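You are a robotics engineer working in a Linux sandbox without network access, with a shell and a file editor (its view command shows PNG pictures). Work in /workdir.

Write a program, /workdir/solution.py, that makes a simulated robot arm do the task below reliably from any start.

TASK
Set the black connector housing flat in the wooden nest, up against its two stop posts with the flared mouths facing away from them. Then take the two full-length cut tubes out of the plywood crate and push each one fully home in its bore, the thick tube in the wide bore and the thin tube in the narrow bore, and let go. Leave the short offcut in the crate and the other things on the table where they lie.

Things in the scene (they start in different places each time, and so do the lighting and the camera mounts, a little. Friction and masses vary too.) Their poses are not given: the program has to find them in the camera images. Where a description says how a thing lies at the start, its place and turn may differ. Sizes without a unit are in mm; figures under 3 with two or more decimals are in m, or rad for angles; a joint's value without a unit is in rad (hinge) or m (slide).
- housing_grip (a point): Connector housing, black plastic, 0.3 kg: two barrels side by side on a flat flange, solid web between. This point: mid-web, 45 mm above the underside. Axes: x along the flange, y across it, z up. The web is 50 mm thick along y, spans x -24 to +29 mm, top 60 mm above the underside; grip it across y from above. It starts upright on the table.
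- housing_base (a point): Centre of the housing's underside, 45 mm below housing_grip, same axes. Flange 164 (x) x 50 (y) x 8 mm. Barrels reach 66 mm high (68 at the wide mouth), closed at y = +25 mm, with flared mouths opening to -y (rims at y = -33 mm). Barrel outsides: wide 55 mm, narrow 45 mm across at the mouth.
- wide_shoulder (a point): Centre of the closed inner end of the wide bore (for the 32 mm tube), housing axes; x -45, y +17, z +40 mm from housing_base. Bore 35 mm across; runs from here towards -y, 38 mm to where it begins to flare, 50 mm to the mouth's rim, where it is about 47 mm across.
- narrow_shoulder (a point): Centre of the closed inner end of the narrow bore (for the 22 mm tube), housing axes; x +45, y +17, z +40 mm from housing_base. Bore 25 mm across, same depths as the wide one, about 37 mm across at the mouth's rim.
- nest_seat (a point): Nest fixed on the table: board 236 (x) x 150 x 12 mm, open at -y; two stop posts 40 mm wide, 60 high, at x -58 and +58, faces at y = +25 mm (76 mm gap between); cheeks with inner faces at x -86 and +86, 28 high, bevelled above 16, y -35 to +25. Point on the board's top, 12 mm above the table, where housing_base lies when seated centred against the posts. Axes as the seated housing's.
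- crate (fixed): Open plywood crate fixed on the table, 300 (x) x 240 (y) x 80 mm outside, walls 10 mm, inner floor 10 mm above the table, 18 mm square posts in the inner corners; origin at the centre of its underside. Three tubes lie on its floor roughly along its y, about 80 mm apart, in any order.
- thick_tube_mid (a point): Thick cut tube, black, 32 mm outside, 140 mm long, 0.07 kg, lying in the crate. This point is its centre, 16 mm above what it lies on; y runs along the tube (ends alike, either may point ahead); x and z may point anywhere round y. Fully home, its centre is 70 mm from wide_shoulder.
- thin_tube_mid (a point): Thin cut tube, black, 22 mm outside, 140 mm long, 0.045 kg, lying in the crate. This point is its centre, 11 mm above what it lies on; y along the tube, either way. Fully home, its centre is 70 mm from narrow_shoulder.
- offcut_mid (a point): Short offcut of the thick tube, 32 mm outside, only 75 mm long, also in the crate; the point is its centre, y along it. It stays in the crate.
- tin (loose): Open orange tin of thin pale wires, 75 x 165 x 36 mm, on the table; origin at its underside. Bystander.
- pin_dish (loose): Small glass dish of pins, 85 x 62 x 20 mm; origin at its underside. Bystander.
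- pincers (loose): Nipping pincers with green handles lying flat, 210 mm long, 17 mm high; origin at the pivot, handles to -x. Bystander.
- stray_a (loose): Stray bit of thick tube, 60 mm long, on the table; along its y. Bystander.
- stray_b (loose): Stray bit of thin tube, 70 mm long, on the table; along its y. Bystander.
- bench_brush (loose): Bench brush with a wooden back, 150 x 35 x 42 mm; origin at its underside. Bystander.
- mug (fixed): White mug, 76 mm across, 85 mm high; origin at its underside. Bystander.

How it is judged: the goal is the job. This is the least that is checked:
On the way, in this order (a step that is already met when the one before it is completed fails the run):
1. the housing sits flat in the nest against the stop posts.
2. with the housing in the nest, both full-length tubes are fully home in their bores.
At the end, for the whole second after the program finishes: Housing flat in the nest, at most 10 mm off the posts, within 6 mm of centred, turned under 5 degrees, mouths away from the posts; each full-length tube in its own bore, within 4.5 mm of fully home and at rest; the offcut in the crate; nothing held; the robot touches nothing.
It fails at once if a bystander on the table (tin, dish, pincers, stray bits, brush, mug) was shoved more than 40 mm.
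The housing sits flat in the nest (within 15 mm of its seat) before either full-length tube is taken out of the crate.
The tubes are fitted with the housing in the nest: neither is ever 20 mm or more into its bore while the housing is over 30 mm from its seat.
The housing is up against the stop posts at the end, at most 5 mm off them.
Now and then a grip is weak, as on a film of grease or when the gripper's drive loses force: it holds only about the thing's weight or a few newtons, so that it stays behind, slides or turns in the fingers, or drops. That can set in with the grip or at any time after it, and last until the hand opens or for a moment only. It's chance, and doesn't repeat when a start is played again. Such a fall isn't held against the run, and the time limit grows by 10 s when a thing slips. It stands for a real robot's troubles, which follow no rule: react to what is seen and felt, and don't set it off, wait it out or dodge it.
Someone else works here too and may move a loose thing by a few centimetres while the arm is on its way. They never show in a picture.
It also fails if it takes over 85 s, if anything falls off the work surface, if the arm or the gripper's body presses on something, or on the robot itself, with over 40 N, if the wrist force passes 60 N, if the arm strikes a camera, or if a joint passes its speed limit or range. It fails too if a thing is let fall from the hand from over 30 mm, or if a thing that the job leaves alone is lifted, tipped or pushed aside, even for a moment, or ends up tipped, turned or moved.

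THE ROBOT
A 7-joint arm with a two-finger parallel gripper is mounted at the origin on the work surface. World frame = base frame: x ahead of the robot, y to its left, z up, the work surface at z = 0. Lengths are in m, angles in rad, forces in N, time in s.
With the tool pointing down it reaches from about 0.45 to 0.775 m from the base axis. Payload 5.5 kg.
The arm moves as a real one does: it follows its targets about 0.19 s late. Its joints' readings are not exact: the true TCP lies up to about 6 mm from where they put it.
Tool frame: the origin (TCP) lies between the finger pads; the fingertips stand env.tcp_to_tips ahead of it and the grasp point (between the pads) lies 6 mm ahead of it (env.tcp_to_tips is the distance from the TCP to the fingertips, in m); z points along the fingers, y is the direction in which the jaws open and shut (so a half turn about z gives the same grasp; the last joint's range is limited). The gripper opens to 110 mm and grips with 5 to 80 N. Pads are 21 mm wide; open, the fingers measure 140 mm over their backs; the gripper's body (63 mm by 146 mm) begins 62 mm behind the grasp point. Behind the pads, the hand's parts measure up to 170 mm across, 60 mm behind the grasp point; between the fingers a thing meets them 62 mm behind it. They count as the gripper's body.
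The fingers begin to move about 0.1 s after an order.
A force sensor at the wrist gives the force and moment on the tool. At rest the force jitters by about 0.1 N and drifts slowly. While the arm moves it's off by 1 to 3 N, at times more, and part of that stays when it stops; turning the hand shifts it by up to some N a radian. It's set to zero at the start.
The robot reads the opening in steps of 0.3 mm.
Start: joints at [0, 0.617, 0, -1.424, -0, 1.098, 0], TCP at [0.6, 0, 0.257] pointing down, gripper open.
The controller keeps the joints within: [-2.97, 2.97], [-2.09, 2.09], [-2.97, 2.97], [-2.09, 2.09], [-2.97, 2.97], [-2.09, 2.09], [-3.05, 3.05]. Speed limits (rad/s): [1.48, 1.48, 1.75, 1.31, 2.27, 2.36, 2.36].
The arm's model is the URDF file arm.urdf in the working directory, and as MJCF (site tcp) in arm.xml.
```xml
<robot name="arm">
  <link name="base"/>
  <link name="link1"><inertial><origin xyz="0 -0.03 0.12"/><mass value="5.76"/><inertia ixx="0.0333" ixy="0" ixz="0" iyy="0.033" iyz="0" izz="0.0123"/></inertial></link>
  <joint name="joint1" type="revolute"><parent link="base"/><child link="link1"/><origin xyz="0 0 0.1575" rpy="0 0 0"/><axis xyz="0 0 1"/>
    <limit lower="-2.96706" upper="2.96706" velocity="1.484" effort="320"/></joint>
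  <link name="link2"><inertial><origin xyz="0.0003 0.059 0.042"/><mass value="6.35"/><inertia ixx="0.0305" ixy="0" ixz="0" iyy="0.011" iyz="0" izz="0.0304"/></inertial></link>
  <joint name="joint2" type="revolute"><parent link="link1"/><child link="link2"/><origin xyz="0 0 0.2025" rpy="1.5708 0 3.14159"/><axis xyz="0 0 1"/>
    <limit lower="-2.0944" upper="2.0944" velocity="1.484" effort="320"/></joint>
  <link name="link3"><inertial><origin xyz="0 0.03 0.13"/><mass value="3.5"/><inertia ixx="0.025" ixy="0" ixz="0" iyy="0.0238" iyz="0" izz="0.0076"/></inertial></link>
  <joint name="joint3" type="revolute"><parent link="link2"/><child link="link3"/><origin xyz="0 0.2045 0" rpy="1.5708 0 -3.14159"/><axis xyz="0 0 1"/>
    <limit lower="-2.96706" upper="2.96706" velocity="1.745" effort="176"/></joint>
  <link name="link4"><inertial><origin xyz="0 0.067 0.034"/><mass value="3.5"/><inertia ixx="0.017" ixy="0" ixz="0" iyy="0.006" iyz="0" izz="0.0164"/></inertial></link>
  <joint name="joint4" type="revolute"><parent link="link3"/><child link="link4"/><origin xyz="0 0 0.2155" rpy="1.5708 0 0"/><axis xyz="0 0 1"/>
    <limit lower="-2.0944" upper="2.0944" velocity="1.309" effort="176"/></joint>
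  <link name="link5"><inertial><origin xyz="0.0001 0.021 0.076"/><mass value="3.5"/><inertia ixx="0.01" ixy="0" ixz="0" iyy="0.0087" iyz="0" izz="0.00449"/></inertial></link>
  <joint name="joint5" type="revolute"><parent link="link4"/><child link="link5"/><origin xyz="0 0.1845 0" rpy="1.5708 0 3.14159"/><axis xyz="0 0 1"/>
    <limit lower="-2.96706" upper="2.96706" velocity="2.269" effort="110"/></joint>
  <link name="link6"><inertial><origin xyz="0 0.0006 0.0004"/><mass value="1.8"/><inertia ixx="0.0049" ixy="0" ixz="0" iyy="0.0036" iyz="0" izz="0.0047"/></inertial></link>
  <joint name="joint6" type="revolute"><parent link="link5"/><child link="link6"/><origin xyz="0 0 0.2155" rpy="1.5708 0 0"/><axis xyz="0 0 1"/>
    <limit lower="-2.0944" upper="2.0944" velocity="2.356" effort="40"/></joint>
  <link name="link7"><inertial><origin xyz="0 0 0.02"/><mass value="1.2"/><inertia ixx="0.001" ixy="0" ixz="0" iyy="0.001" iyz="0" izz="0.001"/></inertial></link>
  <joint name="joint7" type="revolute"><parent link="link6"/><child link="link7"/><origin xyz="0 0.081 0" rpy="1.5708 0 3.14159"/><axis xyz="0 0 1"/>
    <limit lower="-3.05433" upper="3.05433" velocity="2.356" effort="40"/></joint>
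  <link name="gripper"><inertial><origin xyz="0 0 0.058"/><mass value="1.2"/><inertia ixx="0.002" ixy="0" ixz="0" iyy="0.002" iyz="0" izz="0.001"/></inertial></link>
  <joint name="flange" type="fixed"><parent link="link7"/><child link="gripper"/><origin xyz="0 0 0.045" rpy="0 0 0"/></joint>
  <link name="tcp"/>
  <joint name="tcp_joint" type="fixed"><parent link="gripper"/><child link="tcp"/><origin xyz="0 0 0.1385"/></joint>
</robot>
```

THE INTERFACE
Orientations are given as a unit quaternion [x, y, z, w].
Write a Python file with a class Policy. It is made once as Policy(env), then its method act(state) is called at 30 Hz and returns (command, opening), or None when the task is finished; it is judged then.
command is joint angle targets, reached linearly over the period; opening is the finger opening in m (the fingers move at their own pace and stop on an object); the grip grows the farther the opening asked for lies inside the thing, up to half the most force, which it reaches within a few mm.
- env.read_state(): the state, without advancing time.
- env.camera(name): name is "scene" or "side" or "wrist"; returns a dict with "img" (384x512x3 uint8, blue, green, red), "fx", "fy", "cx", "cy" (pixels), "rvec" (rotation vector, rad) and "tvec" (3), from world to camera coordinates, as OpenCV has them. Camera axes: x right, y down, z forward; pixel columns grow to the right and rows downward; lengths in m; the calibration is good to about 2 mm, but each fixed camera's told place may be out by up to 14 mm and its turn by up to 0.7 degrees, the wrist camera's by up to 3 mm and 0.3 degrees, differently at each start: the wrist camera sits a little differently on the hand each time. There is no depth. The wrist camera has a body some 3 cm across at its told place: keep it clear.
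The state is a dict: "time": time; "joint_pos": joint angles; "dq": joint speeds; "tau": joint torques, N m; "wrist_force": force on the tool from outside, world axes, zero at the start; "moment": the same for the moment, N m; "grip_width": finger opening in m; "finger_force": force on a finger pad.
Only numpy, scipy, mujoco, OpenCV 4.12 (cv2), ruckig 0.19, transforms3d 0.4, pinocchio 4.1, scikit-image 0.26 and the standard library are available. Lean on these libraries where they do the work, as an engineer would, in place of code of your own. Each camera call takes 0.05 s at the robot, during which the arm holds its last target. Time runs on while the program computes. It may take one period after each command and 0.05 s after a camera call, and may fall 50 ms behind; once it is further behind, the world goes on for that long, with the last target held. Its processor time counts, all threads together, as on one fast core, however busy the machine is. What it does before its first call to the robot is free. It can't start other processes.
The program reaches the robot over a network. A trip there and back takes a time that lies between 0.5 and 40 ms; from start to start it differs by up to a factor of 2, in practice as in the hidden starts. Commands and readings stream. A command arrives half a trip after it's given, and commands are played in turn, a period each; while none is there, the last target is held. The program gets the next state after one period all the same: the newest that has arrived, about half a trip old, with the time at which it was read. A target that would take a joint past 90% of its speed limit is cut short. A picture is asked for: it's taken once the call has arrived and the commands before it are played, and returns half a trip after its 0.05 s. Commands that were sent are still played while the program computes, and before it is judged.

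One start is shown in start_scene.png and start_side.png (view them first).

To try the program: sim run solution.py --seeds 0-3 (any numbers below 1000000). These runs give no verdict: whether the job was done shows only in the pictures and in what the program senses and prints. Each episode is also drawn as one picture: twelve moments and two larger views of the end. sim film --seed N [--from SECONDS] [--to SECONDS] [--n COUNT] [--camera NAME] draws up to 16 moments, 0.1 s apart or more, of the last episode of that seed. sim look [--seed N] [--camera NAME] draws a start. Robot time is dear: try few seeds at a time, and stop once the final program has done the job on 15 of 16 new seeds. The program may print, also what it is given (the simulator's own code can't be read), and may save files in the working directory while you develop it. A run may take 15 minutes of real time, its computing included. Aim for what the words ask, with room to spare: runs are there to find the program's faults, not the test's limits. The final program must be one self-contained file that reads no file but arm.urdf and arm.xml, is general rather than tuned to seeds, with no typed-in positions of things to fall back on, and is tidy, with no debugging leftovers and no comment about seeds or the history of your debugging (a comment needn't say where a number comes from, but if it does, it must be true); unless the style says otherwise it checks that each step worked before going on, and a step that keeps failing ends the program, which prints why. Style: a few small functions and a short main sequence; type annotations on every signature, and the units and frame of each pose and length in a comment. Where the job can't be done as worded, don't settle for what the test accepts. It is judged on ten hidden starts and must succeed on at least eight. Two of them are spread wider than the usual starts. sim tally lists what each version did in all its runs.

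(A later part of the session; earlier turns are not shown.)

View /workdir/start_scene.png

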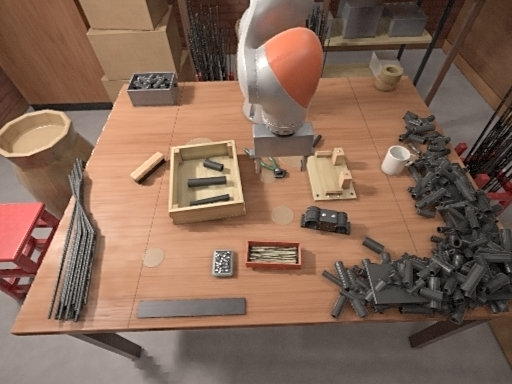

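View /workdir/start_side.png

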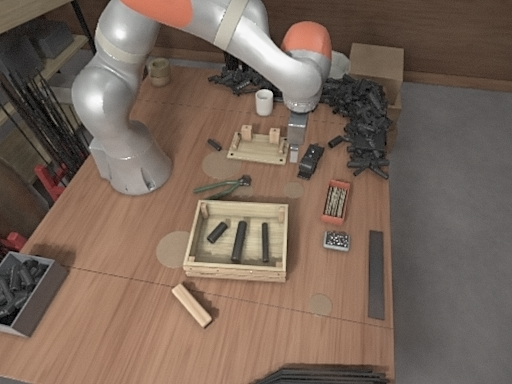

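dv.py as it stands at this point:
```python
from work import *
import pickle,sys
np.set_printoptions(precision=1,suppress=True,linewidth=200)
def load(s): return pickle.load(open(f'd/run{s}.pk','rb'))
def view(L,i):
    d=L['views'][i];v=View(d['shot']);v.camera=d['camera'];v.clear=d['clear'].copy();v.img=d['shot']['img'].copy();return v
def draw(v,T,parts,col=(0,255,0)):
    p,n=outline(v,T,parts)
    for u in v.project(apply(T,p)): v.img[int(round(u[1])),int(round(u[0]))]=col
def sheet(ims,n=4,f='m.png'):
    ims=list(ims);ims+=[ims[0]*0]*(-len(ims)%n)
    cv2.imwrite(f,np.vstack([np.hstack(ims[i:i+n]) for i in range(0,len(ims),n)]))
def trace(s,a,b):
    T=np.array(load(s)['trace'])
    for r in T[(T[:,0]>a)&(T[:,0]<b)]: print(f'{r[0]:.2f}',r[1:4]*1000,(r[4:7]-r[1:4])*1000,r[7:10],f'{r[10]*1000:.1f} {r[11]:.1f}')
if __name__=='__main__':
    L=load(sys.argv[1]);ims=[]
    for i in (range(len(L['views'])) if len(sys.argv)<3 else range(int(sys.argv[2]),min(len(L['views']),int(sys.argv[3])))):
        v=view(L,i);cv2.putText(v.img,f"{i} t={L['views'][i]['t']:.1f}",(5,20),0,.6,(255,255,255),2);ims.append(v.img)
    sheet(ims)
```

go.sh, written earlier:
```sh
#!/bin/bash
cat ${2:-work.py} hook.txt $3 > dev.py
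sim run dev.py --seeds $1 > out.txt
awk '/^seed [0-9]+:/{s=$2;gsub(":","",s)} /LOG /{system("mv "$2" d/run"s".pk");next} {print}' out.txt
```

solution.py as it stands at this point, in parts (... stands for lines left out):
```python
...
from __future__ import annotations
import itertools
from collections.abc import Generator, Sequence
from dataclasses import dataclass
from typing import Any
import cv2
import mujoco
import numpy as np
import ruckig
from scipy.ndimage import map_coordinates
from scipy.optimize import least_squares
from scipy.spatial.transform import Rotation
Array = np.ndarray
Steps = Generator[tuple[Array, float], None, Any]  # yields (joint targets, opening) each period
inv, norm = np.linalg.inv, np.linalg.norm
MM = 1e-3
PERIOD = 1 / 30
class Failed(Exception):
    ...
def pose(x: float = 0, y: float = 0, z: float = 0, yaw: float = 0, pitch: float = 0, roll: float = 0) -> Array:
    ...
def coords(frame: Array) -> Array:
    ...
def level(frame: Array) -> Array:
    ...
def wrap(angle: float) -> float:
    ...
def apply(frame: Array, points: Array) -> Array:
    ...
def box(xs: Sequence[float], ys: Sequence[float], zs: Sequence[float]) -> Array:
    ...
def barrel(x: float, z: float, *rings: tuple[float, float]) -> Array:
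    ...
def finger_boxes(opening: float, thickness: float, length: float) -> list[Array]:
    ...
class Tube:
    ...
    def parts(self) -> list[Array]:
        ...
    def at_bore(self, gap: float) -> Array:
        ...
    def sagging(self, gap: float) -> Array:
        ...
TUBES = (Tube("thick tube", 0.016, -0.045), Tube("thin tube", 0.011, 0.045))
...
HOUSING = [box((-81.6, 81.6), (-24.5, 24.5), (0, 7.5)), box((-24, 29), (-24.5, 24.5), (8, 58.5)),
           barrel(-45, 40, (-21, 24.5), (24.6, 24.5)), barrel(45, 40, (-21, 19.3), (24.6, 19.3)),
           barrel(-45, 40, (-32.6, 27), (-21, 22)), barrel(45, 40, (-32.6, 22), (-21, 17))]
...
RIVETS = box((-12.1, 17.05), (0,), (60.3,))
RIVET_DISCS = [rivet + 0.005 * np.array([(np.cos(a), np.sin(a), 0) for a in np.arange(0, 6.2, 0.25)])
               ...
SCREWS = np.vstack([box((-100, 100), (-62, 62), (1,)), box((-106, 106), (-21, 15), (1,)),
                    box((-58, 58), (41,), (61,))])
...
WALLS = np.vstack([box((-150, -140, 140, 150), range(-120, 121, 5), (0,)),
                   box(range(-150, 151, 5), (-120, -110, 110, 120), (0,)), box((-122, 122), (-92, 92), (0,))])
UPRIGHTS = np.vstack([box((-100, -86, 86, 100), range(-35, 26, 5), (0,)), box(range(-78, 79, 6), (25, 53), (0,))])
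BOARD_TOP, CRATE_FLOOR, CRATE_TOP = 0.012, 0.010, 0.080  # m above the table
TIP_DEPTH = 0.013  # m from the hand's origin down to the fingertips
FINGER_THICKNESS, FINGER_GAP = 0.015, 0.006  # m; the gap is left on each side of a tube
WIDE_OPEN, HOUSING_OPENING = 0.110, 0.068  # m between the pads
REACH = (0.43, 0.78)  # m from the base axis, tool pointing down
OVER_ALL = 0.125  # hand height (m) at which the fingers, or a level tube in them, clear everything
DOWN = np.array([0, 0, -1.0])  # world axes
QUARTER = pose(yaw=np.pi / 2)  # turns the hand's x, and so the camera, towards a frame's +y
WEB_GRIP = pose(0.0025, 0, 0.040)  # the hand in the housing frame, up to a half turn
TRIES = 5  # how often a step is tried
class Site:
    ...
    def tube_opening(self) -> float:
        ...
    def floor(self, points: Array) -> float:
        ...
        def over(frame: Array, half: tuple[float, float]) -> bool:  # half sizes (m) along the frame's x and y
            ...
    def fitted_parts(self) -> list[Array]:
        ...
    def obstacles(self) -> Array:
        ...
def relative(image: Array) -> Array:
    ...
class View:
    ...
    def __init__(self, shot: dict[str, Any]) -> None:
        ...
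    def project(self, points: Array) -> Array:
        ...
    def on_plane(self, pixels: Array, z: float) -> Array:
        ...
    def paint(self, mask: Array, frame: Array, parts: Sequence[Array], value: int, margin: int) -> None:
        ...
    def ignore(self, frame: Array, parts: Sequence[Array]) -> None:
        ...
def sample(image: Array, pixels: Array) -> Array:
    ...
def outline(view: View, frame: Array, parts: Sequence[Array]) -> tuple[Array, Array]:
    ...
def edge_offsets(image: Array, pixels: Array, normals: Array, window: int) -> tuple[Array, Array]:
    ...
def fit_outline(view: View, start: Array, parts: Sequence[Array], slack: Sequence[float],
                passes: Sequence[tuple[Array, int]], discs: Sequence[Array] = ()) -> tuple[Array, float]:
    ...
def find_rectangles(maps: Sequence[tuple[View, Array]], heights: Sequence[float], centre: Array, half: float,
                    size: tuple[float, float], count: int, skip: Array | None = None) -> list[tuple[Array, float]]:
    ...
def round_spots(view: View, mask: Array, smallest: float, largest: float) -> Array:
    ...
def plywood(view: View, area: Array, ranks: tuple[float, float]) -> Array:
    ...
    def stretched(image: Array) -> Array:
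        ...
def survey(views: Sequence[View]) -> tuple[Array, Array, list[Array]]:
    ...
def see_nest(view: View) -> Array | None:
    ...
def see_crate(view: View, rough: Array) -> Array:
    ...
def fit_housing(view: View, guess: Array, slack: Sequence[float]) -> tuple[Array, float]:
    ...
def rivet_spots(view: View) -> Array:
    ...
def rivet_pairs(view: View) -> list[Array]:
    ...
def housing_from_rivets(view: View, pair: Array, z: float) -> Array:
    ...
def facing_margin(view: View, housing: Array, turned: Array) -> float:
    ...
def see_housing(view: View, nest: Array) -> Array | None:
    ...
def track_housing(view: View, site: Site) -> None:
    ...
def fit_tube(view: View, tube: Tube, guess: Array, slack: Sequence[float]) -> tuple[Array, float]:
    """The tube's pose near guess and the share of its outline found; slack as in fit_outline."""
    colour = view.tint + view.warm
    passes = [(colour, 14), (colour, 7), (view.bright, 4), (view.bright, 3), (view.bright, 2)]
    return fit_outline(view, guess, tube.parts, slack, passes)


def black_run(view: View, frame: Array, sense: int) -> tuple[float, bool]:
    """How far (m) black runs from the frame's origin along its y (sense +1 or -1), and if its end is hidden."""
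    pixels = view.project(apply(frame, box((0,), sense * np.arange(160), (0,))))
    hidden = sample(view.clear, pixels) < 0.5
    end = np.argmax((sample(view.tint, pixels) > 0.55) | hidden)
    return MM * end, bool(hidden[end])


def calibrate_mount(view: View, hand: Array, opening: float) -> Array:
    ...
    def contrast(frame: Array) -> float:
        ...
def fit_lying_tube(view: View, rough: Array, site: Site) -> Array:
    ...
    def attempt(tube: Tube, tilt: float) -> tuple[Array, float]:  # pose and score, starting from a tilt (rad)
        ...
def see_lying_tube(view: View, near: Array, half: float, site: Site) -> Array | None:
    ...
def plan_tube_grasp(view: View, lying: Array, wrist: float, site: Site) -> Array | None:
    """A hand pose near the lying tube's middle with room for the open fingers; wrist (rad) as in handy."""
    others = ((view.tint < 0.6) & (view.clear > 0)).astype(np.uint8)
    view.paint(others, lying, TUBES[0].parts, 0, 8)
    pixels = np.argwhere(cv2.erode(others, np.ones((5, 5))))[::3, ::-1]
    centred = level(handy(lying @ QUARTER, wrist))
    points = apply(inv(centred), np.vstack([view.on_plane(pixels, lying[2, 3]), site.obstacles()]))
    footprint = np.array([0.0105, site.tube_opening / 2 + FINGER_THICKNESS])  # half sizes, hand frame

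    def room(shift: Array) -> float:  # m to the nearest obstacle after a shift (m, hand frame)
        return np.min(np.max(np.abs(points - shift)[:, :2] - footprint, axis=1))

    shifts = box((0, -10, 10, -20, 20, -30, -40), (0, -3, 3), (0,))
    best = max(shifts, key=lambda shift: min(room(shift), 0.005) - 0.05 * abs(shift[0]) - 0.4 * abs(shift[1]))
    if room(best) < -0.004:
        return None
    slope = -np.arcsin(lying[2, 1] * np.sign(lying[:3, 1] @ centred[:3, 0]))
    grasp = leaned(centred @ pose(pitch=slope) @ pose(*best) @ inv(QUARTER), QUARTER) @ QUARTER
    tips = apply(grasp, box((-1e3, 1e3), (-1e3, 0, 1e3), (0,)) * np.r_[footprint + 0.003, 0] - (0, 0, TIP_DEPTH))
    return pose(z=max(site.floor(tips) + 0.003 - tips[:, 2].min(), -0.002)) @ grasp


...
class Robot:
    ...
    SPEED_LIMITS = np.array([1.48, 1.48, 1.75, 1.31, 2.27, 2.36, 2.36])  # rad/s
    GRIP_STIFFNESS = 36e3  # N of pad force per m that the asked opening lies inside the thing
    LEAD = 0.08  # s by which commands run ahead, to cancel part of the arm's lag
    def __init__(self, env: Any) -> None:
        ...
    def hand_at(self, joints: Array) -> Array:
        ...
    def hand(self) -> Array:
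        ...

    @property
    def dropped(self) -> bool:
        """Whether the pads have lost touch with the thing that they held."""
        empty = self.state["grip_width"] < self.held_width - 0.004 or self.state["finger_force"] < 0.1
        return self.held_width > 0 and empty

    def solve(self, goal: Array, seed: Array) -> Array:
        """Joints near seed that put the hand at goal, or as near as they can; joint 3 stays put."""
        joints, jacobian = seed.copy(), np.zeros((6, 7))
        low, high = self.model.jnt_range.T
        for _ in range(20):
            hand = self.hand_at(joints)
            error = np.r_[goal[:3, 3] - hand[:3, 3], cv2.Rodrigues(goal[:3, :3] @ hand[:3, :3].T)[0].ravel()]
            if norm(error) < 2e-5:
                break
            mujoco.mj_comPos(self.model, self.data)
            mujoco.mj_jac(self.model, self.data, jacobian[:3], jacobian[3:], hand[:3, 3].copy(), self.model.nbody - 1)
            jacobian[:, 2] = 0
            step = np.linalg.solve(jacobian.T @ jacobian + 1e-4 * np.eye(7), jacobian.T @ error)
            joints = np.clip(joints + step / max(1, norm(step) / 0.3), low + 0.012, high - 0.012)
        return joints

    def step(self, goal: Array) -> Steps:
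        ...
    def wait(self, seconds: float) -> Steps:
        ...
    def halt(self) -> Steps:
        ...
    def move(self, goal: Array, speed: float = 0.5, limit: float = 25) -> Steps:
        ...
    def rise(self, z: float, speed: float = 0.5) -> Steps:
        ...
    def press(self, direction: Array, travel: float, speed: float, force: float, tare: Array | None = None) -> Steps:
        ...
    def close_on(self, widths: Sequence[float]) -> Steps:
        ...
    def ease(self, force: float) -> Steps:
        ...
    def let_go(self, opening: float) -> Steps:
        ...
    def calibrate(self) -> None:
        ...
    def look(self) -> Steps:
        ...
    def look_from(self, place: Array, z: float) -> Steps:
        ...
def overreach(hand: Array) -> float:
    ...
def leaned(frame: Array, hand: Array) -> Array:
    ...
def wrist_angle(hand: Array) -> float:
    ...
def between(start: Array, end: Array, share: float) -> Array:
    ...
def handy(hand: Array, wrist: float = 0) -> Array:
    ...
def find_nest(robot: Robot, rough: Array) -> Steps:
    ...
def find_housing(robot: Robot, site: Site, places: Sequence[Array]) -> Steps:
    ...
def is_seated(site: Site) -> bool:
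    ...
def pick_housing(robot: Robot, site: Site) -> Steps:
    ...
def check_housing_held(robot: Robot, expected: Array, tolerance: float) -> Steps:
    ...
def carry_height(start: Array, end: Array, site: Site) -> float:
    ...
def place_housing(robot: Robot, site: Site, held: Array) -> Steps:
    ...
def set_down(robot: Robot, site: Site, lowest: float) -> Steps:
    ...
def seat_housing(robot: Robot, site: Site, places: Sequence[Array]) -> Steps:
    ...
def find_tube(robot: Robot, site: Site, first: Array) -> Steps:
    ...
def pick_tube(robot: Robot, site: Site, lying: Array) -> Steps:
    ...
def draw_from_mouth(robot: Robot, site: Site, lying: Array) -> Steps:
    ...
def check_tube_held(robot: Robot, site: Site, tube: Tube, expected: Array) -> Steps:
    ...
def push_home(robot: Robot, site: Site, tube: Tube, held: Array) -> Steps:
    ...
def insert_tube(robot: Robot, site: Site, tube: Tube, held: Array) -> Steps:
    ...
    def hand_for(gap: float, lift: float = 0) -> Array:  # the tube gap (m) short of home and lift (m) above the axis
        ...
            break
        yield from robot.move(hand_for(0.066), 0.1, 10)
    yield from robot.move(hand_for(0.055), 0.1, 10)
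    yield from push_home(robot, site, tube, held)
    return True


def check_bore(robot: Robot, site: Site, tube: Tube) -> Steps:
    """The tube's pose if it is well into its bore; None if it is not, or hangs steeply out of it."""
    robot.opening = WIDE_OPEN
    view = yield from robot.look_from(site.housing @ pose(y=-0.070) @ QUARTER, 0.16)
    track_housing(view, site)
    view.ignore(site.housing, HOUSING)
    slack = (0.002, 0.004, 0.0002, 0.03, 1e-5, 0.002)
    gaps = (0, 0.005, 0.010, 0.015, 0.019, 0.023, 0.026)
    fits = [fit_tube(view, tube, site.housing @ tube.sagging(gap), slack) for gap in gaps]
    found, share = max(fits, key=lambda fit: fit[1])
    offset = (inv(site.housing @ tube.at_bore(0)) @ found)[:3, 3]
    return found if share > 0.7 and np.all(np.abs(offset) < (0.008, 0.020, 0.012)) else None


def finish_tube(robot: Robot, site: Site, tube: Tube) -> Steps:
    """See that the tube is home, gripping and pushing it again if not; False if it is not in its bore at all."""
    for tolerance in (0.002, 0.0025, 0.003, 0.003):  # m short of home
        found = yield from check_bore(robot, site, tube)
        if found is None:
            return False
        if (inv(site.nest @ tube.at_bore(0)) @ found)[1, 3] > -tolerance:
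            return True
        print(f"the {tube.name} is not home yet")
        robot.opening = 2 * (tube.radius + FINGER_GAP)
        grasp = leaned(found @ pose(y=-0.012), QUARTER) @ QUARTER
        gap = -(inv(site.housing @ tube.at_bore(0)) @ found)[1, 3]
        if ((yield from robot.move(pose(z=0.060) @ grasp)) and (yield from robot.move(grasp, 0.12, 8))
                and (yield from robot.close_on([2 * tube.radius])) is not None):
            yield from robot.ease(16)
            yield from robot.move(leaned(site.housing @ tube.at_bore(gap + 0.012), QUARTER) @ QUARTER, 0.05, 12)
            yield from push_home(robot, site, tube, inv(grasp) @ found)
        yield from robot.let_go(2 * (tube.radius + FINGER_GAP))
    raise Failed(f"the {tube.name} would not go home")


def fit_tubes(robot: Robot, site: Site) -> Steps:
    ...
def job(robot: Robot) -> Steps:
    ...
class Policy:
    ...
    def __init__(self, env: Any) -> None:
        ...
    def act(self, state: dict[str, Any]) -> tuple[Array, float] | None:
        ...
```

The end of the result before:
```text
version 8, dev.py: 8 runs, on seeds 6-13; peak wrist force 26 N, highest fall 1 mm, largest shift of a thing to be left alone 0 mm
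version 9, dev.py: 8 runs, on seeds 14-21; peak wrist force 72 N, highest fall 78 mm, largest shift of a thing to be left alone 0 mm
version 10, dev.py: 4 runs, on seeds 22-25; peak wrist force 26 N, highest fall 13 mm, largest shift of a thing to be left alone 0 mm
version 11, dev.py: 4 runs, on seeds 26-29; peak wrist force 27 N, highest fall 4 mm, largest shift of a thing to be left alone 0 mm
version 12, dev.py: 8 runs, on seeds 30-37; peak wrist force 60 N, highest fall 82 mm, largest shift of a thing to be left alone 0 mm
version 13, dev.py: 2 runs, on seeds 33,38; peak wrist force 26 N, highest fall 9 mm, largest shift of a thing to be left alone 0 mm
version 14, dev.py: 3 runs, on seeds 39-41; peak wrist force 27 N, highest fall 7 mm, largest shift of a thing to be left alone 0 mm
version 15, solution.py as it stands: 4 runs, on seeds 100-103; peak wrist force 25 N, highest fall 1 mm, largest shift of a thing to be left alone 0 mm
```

```bash
cd /workdir && sim film --seed 102 --from 5.4 --to 9.9 --n 12 --camera wrist; sim film --seed 103 --from 9.6 --to 14.1 --n 12 --camera wrist
```

```text
picture: /workdir/pics/part_5_102.png
picture: /workdir/pics/part_6_103.png
```

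View /workdir/pics/part_5_102.png

View /workdir/pics/part_6_103.png

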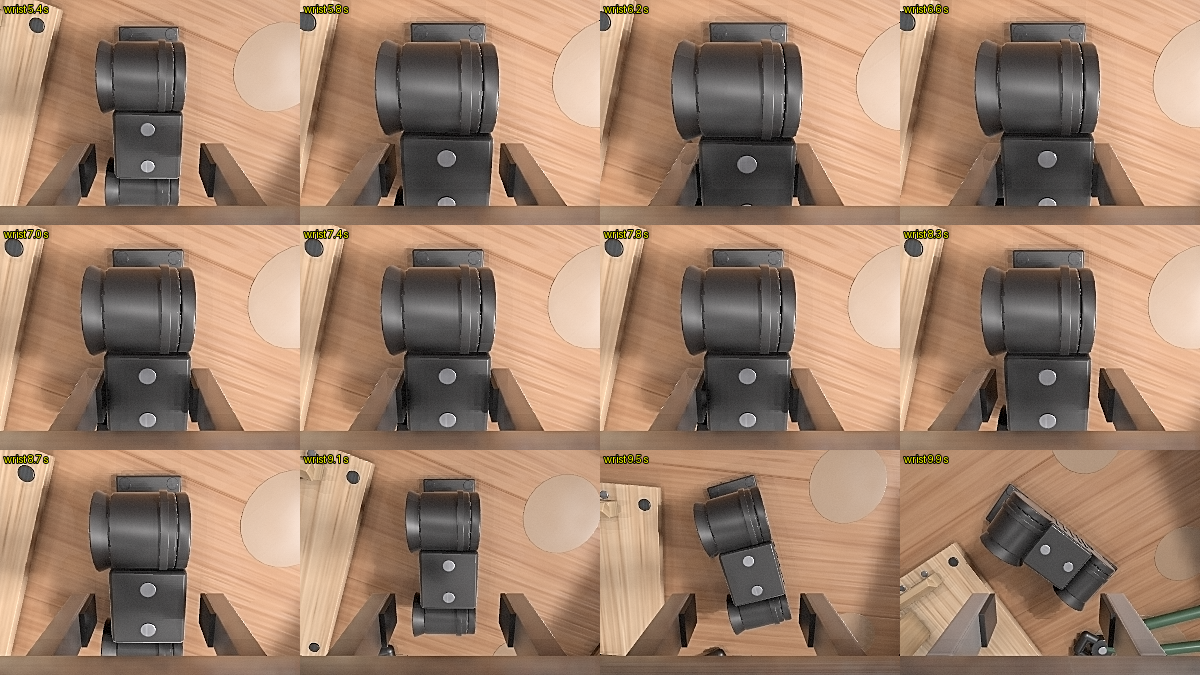

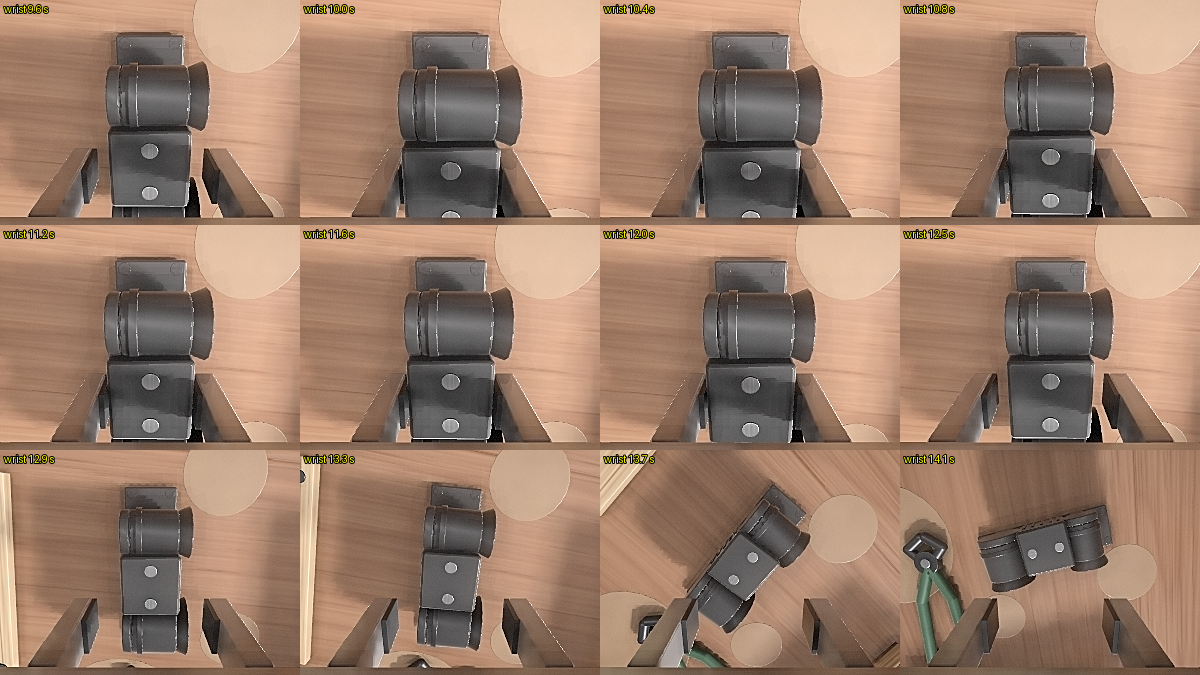

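```bash
cd /workdir && sed -i 's/def solve(self, goal: Array, seed: Array)/def solve(self, goal: Array, near: Array)/; s/"""Joints near seed that put the hand at goal, or as near as they can; joint 3 stays put."""/"""Joint angles (rad), close to near, that put the hand at goal as well as they can; joint 3 stays put."""/; s/joints, jacobian = seed.copy()/joints, jacobian = near.copy()/; s/# half sizes, hand frame/# half sizes (m), hand frame/' work.py && grep -v '#D$' work.py > solution.py && awk 'length>120' solution.py; grep -c seed solution.py; sim run solution.py --seeds 104-107 | grep -v printed | cut -c1-220
```

```text
0
seed 104: ran (47.44 s, 0.19 s of it while the program computed)
  peaks (forces smoothed over 0.04 s; joint_speed as a share of its limit): {'wrist_N': 24.93, 'joint_speed': 0.7}
    done: the housing is seated and both tubes are home
seed 105: ran (53.91 s, 0.19 s of it while the program computed)
  peaks (forces smoothed over 0.04 s; joint_speed as a share of its limit): {'wrist_N': 22.05, 'joint_speed': 0.7}; upsets: ['housing was moved 29 mm at 3.3 s']
    the housing was missed or has slipped
    done: the housing is seated and both tubes are home
seed 106: ran (52.88 s, 0.18 s of it while the program computed)
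  peaks (forces smoothed over 0.04 s; joint_speed as a share of its limit): {'wrist_N': 24.78, 'joint_speed': 0.7}
    the housing was missed or has slipped
    done: the housing is seated and both tubes are home
seed 107: ran (44.78 s, 0.18 s of it while the program computed)
  peaks (forces smoothed over 0.04 s; joint_speed as a share of its limit): {'wrist_N': 23.3, 'joint_speed': 0.7}
    done: the housing is seated and both tubes are home
seed 104 drawn, picture: /workdir/pics/film_86_104.png
seed 105 drawn, picture: /workdir/pics/film_86_105.png
seed 106 drawn, picture: /workdir/pics/film_86_106.png
seed 107 drawn, picture: /workdir/pics/film_86_107.png
4 run
```

```bash
cd /workdir && sim run solution.py --seeds 108-113 | grep -v printed | cut -c1-220
```

```text
seed 108: ran (54.42 s, 0.13 s of it while the program computed)
  peaks (forces smoothed over 0.04 s; joint_speed as a share of its limit): {'wrist_N': 22.73, 'joint_speed': 0.7}; upsets: ['housing was moved 27 mm at 0.7 s']
    the housing was missed or has slipped
    done: the housing is seated and both tubes are home
seed 109: ran (64.8 s, 0.12 s of it while the program computed)
  peaks (forces smoothed over 0.04 s; joint_speed as a share of its limit): {'wrist_N': 26.43, 'joint_speed': 0.7}
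    the thick tube is not home yet
    the thick tube is not home yet
    the thick tube is not home yet
    the thick tube is not home yet
    done: the housing is seated and both tubes are home
seed 110: ran (46.05 s, 0.33 s of it while the program computed)
  peaks (forces smoothed over 0.04 s; joint_speed as a share of its limit): {'wrist_N': 24.85, 'joint_speed': 0.7}
    done: the housing is seated and both tubes are home
seed 111: ran (44.94 s, 0.14 s of it while the program computed)
  peaks (forces smoothed over 0.04 s; joint_speed as a share of its limit): {'wrist_N': 23.08, 'joint_speed': 0.7}
    done: the housing is seated and both tubes are home
seed 112: ran (47.68 s, 0.12 s of it while the program computed)
  peaks (forces smoothed over 0.04 s; joint_speed as a share of its limit): {'wrist_N': 24.47, 'joint_speed': 0.7}
    done: the housing is seated and both tubes are home
seed 113: ran (43.8 s, 0.13 s of it while the program computed)
  peaks (forces smoothed over 0.04 s; joint_speed as a share of its limit): {'wrist_N': 26.39, 'joint_speed': 0.7}
    done: the housing is seated and both tubes are home
seed 108 drawn, picture: /workdir/pics/film_92_108.png
seed 109 drawn, picture: /workdir/pics/film_92_109.png
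seed 110 drawn, picture: /workdir/pics/film_92_110.png
seed 111 drawn, picture: /workdir/pics/film_92_111.png
seed 112 drawn, picture: /workdir/pics/film_92_112.png
seed 113 drawn, picture: /workdir/pics/film_92_113.png
6 run
```

View /workdir/pics/film_92_109.png

```bash
cd /workdir && sim film --seed 105 --from 6 --to 12 --n 12 --camera wrist; sim film --seed 106 --from 5 --to 11 --n 12 --camera wrist; sim film --seed 108 --from 5 --to 11 --n 12 --camera wrist;  ./go.sh 109 | grep -vE "cand|hfit|drawn|survey|carry|printed|crate " | cut -c1-170
```

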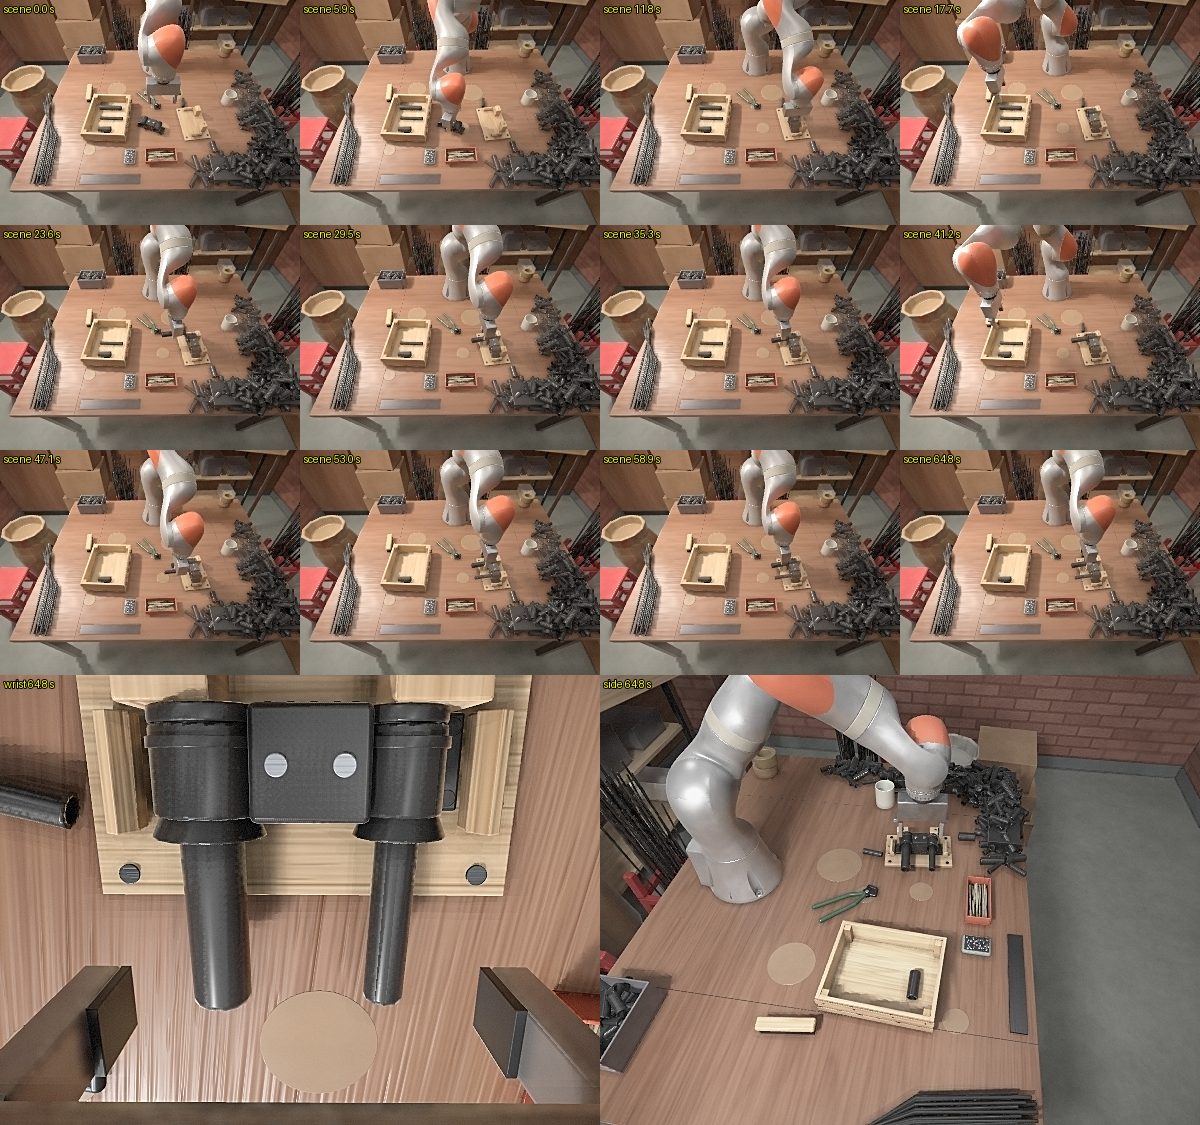

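```text
picture: /workdir/pics/part_7_105.png
picture: /workdir/pics/part_8_106.png
picture: /workdir/pics/part_9_108.png
seed 109: ran (64.86 s, 0.18 s of it while the program computed)
  peaks (forces smoothed over 0.04 s; joint_speed as a share of its limit): {'wrist_N': 26.25, 'joint_speed': 0.7}
    [  2.6|4] nest [573.4 199.9  16.2 106.2   0.    0. ] [-0.   0.1  0.1 -0.2  0.   0. ]
    [  4.7|6] housing [ 597.8  -56.7    4.3 1175.     0.     0. ]
    [  7.0|7] held px 0.8794421809919817
    [  9.9|8] held px 0.2685974249658583
    [ 15.8|9] seat [ 0.2 -0.1  0.  -1.3  0.   0. ]
    [ 17.5|10]   lying 0.93 0.27 [ 459.9 -318.2   30.2 3077.4   -0.    -0.1]
    [ 18.6|11]   lying 0.95 0.29 [ 459.2 -319.    30.2 3083.4   -0.     0.1]
    [ 18.6|11] room 22 [0. 0. 0.] 22
    [ 21.1|12] held thick tube 0.99 [    0.      0.     -0.  -1570.8     0.      0. ] [    0.2     0.1     0.7 -1571.2    -0.      0.6]
    [ 22.9|13]   tracked [ 0.4 -0.6  0.  -1.5  0.   0. ]
    [ 24.5|14] held thick tube 0.97 [    0.2     0.1     0.7 -1571.2    -0.      0.6] [    0.1     0.2    -0.9 -1574.4     0.     -0.8]
    [ 27.4|14] insert [-0.3 -0.   3.1] [-0.   2.3 -0.  -0.1  0.2 -0.3]
    [ 29.2|15]   tracked [ 0.3 -0.4  0.   0.4  0.   0. ]
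    [ 29.2|15]   gaps (0.95, 0) (0.94, -1) (0.99, -2) (0.8, -16) (0.8, -19) (0.8, -24) (0.67, -27)
    [ 29.2|15] bore thick tube 0.99 [  0.5  -2.4  -5.2   5.8  -0.6 107.2]
    [ 29.2|15] the thick tube is not home yet
    [ 32.6|15] insert [ 0.2  0.  -2.4] [-0.1 -0.2 -0.1 -0.6  0.3 -0.8]
    [ 34.4|16]   tracked [ 0.3 -0.4  0.   1.8  0.   0. ]
    [ 34.4|16]   gaps (0.94, -1) (0.94, -2) (0.96, -3) (0.78, -16) (0.8, -19) (0.75, -23) (0.66, -27)
    [ 34.4|16] bore thick tube 0.96 [  0.5  -2.7  -5.2   2.8  -0.1 107.2]
    [ 34.4|16] the thick tube is not home yet
    [ 37.8|16] insert [ 0.3  0.  -2.3] [-0.1 -0.  -0.  -0.3  0.2 -0.4]
    [ 39.6|17]   tracked [ 0.3 -0.4  0.   2.3  0.   0. ]
    [ 39.6|17]   gaps (0.94, -1) (0.96, -2) (0.98, -3) (0.79, -15) (0.79, -19) (0.74, -23) (0.65, -27)
    [ 39.6|17] bore thick tube 0.98 [  0.5  -2.7  -5.2   2.7  -0.  107.2]
    [ 41.3|18]   lying 0.99 [ 541.5 -304.    25.3 3085.    -0.     0. ]
    [ 42.3|19]   lying 0.99 [ 541.  -303.5   25.2 3084.5   -0.    -0.1]
    [ 42.3|19] room 39 [0. 0. 0.] 39
    [ 44.8|20] held thin tube 1.0 [   -0.      0.     -5.  -1570.8     0.      0. ] [    0.1    -0.1    -5.  -1570.8     0.     -0.1]
    [ 46.5|21]   tracked [ 0.1 -0.   0.   1.2  0.   0. ]
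    [ 48.2|22] held thin tube 1.0 [    0.1    -0.1    -5.  -1570.8     0.     -0.1] [    0.1     0.     -5.1 -1571.3    -0.     -0.9]
    [ 51.0|22] insert [ 0.2  0.  -0.4] [-0.   0.9 -0.  -0.3  0.2 -0.8]
    [ 52.8|23]   tracked [ 0.4 -0.4  0.   0.6  0.   0. ]
    [ 52.8|23]   gaps (0.92, -1) (0.94, -1) (0.96, -3) (0.77, -16) (0.77, -19) (0.76, -23) (0.63, -27)
    [ 52.8|23] bore thick tube 0.96 [  0.5  -2.5  -5.2   2.   -0.1 107.2]
    [ 52.8|23] the thick tube is not home yet
    [ 56.2|23] insert [ 0.3  0.  -2.8] [-0.  -0.  -0.1 -0.4  0.2 -0.5]
    [ 58.0|24]   tracked [ 0.4 -0.4  0.  -0.5  0.   0. ]
    [ 58.0|24]   gaps (0.88, -1) (0.89, -1) (0.95, -3) (0.77, -16) (0.79, -19) (0.76, -23) (0.67, -27)
    [ 58.0|24] bore thick tube 0.95 [  0.5  -2.6  -5.2   1.1  -0.2 107.2]
    [ 58.0|24] the thick tube is not home yet
    [ 61.4|24] insert [ 1.   0.1 -2.5] [-0.  -0.1 -0.1 -0.3  0.2 -0.5]
    [ 63.2|25]   tracked [ 0.3 -0.4  0.   0.4  0.   0. ]
    [ 63.2|25]   gaps (0.89, -1) (0.93, -2) (0.95, -3) (0.78, -16) (0.8, -20) (0.76, -23) (0.66, -26)
    [ 63.2|25] bore thick tube 0.95 [  0.6  -2.6  -5.2   1.4  -0.1 107.2]
    [ 63.5|26]   tracked [ 0.3 -0.4  0.   1.5  0.   0. ]
    [ 63.5|26]   gaps (1.0, -1) (1.0, -2) (0.85, -11) (0.86, -15) (0.85, -19) (0.83, -23) (0.71, -25)
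    [ 63.5|26] bore thin tube 1.0 [ 0.7 -0.7 -4.1 -3.4  0.4 79. ]
    [ 63.5|26] done: the housing is seated and both tubes are home
1 run
```

```bash
cd /workdir && python - <<'EOF'
import cv2,numpy as np
ims=[cv2.imread(f'pics/part_{a}.png')[:450] for a in ('7_105','8_106','9_108')]
cv2.imwrite('m.png',np.vstack(ims))
EOF
cat > edit5.py <<'EOF'
s = open('work.py').read()
a = s[s.index('def check_bore('):s.index('def finish_tube(')]
b = '''def see_fitted_tube(view: View, tube: Tube, housing: Array) -> tuple[Array, float]:
    """The pose of a tube that sags in its bore and the share of its outline found."""
    def attempt(gap: float) -> tuple[Array, float]:  # with the sag of a tube that is gap (m) short of home
        return fit_tube(view, tube, housing @ tube.sagging(gap), (0.002, 0.004, 0.0002, 0.03, 1e-5, 0.002))

    gaps = (0, 0.005, 0.010, 0.015, 0.019, 0.023, 0.026)
    rough, _ = max(map(attempt, gaps), key=lambda fit: fit[1])
    return attempt(np.clip(-(inv(housing @ tube.at_bore(0)) @ rough)[1, 3], gaps[0], gaps[-1]))


'''
c = '''def check_bore(robot: Robot, site: Site, tube: Tube) -> Steps:
    """The tube's pose if it is well into its bore; None if it is not, or hangs steeply out of it."""
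    robot.opening = WIDE_OPEN
    view = yield from robot.look_from(site.housing @ pose(y=-0.070) @ QUARTER, 0.16)
    track_housing(view, site)
    view.ignore(site.housing, HOUSING)
    found, share = see_fitted_tube(view, tube, site.housing)
    offset = (inv(site.housing @ tube.at_bore(0)) @ found)[:3, 3]
    print("bore", tube.name, round(share, 2), coords(inv(site.nest @ tube.at_bore(0)) @ found) * 1000)  #D
    return found if share > 0.7 and np.all(np.abs(offset) < (0.008, 0.020, 0.012)) else None


'''
s = s.replace(a, c).replace('def black_run(', b + 'def black_run(')
open('work.py', 'w').write(s)
EOF
python edit5.py; python - <<'EOF'
from dv import *
def f(sd,items):
    L=load(sd);crate,nest,housing=L['site']
    out=[]
    for i,t in items:
        t=TUBES[t];p,s=see_fitted_tube(view(L,i),t,housing);out.append((i,round(s,2),round(1000*(inv(nest@t.at_bore(0))@p)[1,3],1),round(1000*(inv(nest@t.at_bore(0))@p)[2,3],1)))
    print(sd,out)
f(109,[(15,0),(16,0),(17,0),(23,0),(24,0),(25,0),(26,1)])
f(33,[(15,0),(16,0),(17,0),(18,0)])
f(39,[(15,0),(16,0),(22,0),(23,1),(24,1),(25,1)])
f(40,[(15,0),(22,0),(29,1),(30,1)])
f(41,[(15,0),(21,0),(28,1),(36,1)])
f(38,[(15,0),(21,0)])
for sd in (30,31,32,34,35,36,37): f(sd,[(-1,0),(-1,1)])
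EOF
```

View /workdir/m.png

```text
109 [(15, 0.94, np.float64(-0.8), np.float64(-4.2)), (16, 0.93, np.float64(-1.1), np.float64(-4.2)), (17, 0.94, np.float64(-1.1), np.float64(-4.2)), (23, 0.94, np.float64(-0.9), np.float64(-4.2)), (24, 0.88, np.float64(-1.0), np.float64(-4.2)), (25, 0.91, np.float64(-1.1), np.float64(-4.2)), (26, 1.0, np.float64(-0.8), np.float64(-4.1))]
33 [(15, 0.99, np.float64(-28.1), np.float64(-14.9)), (16, 0.88, np.float64(-15.2), np.float64(-8.5)), (17, 0.88, np.float64(-16.0), np.float64(-8.8)), (18, 0.89, np.float64(-13.7), np.float64(-7.4))]
39 [(15, 0.99, np.float64(-13.5), np.float64(-7.4)), (16, 0.98, np.float64(-1.4), np.float64(-4.2)), (22, 0.99, np.float64(-1.1), np.float64(-4.2)), (23, 0.89, np.float64(-13.0), np.float64(-7.3)), (24, 1.0, np.float64(-4.7), np.float64(-4.7)), (25, 1.0, np.float64(-1.2), np.float64(-4.1))]
40 [(15, 0.92, np.float64(-27.1), np.float64(-16.3)), (22, 1.0, np.float64(-1.3), np.float64(-4.2)), (29, 1.0, np.float64(-14.3), np.float64(-7.4)), (30, 1.0, np.float64(-1.3), np.float64(-4.2))]
41 [(15, 0.72, np.float64(-14.6), np.float64(-9.5)), (21, 1.0, np.float64(-1.4), np.float64(-4.2)), (28, 0.83, np.float64(-20.0), np.float64(-11.1)), (36, 1.0, np.float64(-1.1), np.float64(-4.2))]
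38 [(15, 0.67, np.float64(-27.1), np.float64(-16.2)), (21, 0.95, np.float64(-0.7), np.float64(-4.2))]
30 [(-1, 1.0, np.float64(-0.7), np.float64(-4.1)), (-1, 1.0, np.float64(-1.0), np.float64(-4.1))]
31 [(-1, 0.98, np.float64(0.4), np.float64(-4.0)), (-1, 0.99, np.float64(-0.1), np.float64(-4.1))]
32 [(-1, 1.0, np.float64(-0.5), np.float64(-4.1)), (-1, 1.0, np.float64(-0.7), np.float64(-4.1))]
34 [(-1, 1.0, np.float64(0.1), np.float64(-4.0)), (-1, 1.0, np.float64(-0.6), np.float64(-4.1))]
35 [(-1, 1.0, np.float64(-0.3), np.float64(-4.0)), (-1, 1.0, np.float64(-0.8), np.float64(-4.1))]
36 [(-1, 1.0, np.float64(-0.2), np.float64(-4.0)), (-1, 1.0, np.float64(-0.2), np.float64(-4.0))]
37 [(-1, 1.0, np.float64(-0.1), np.float64(-4.0)), (-1, 1.0, np.float64(-0.6), np.float64(-4.0))]
```

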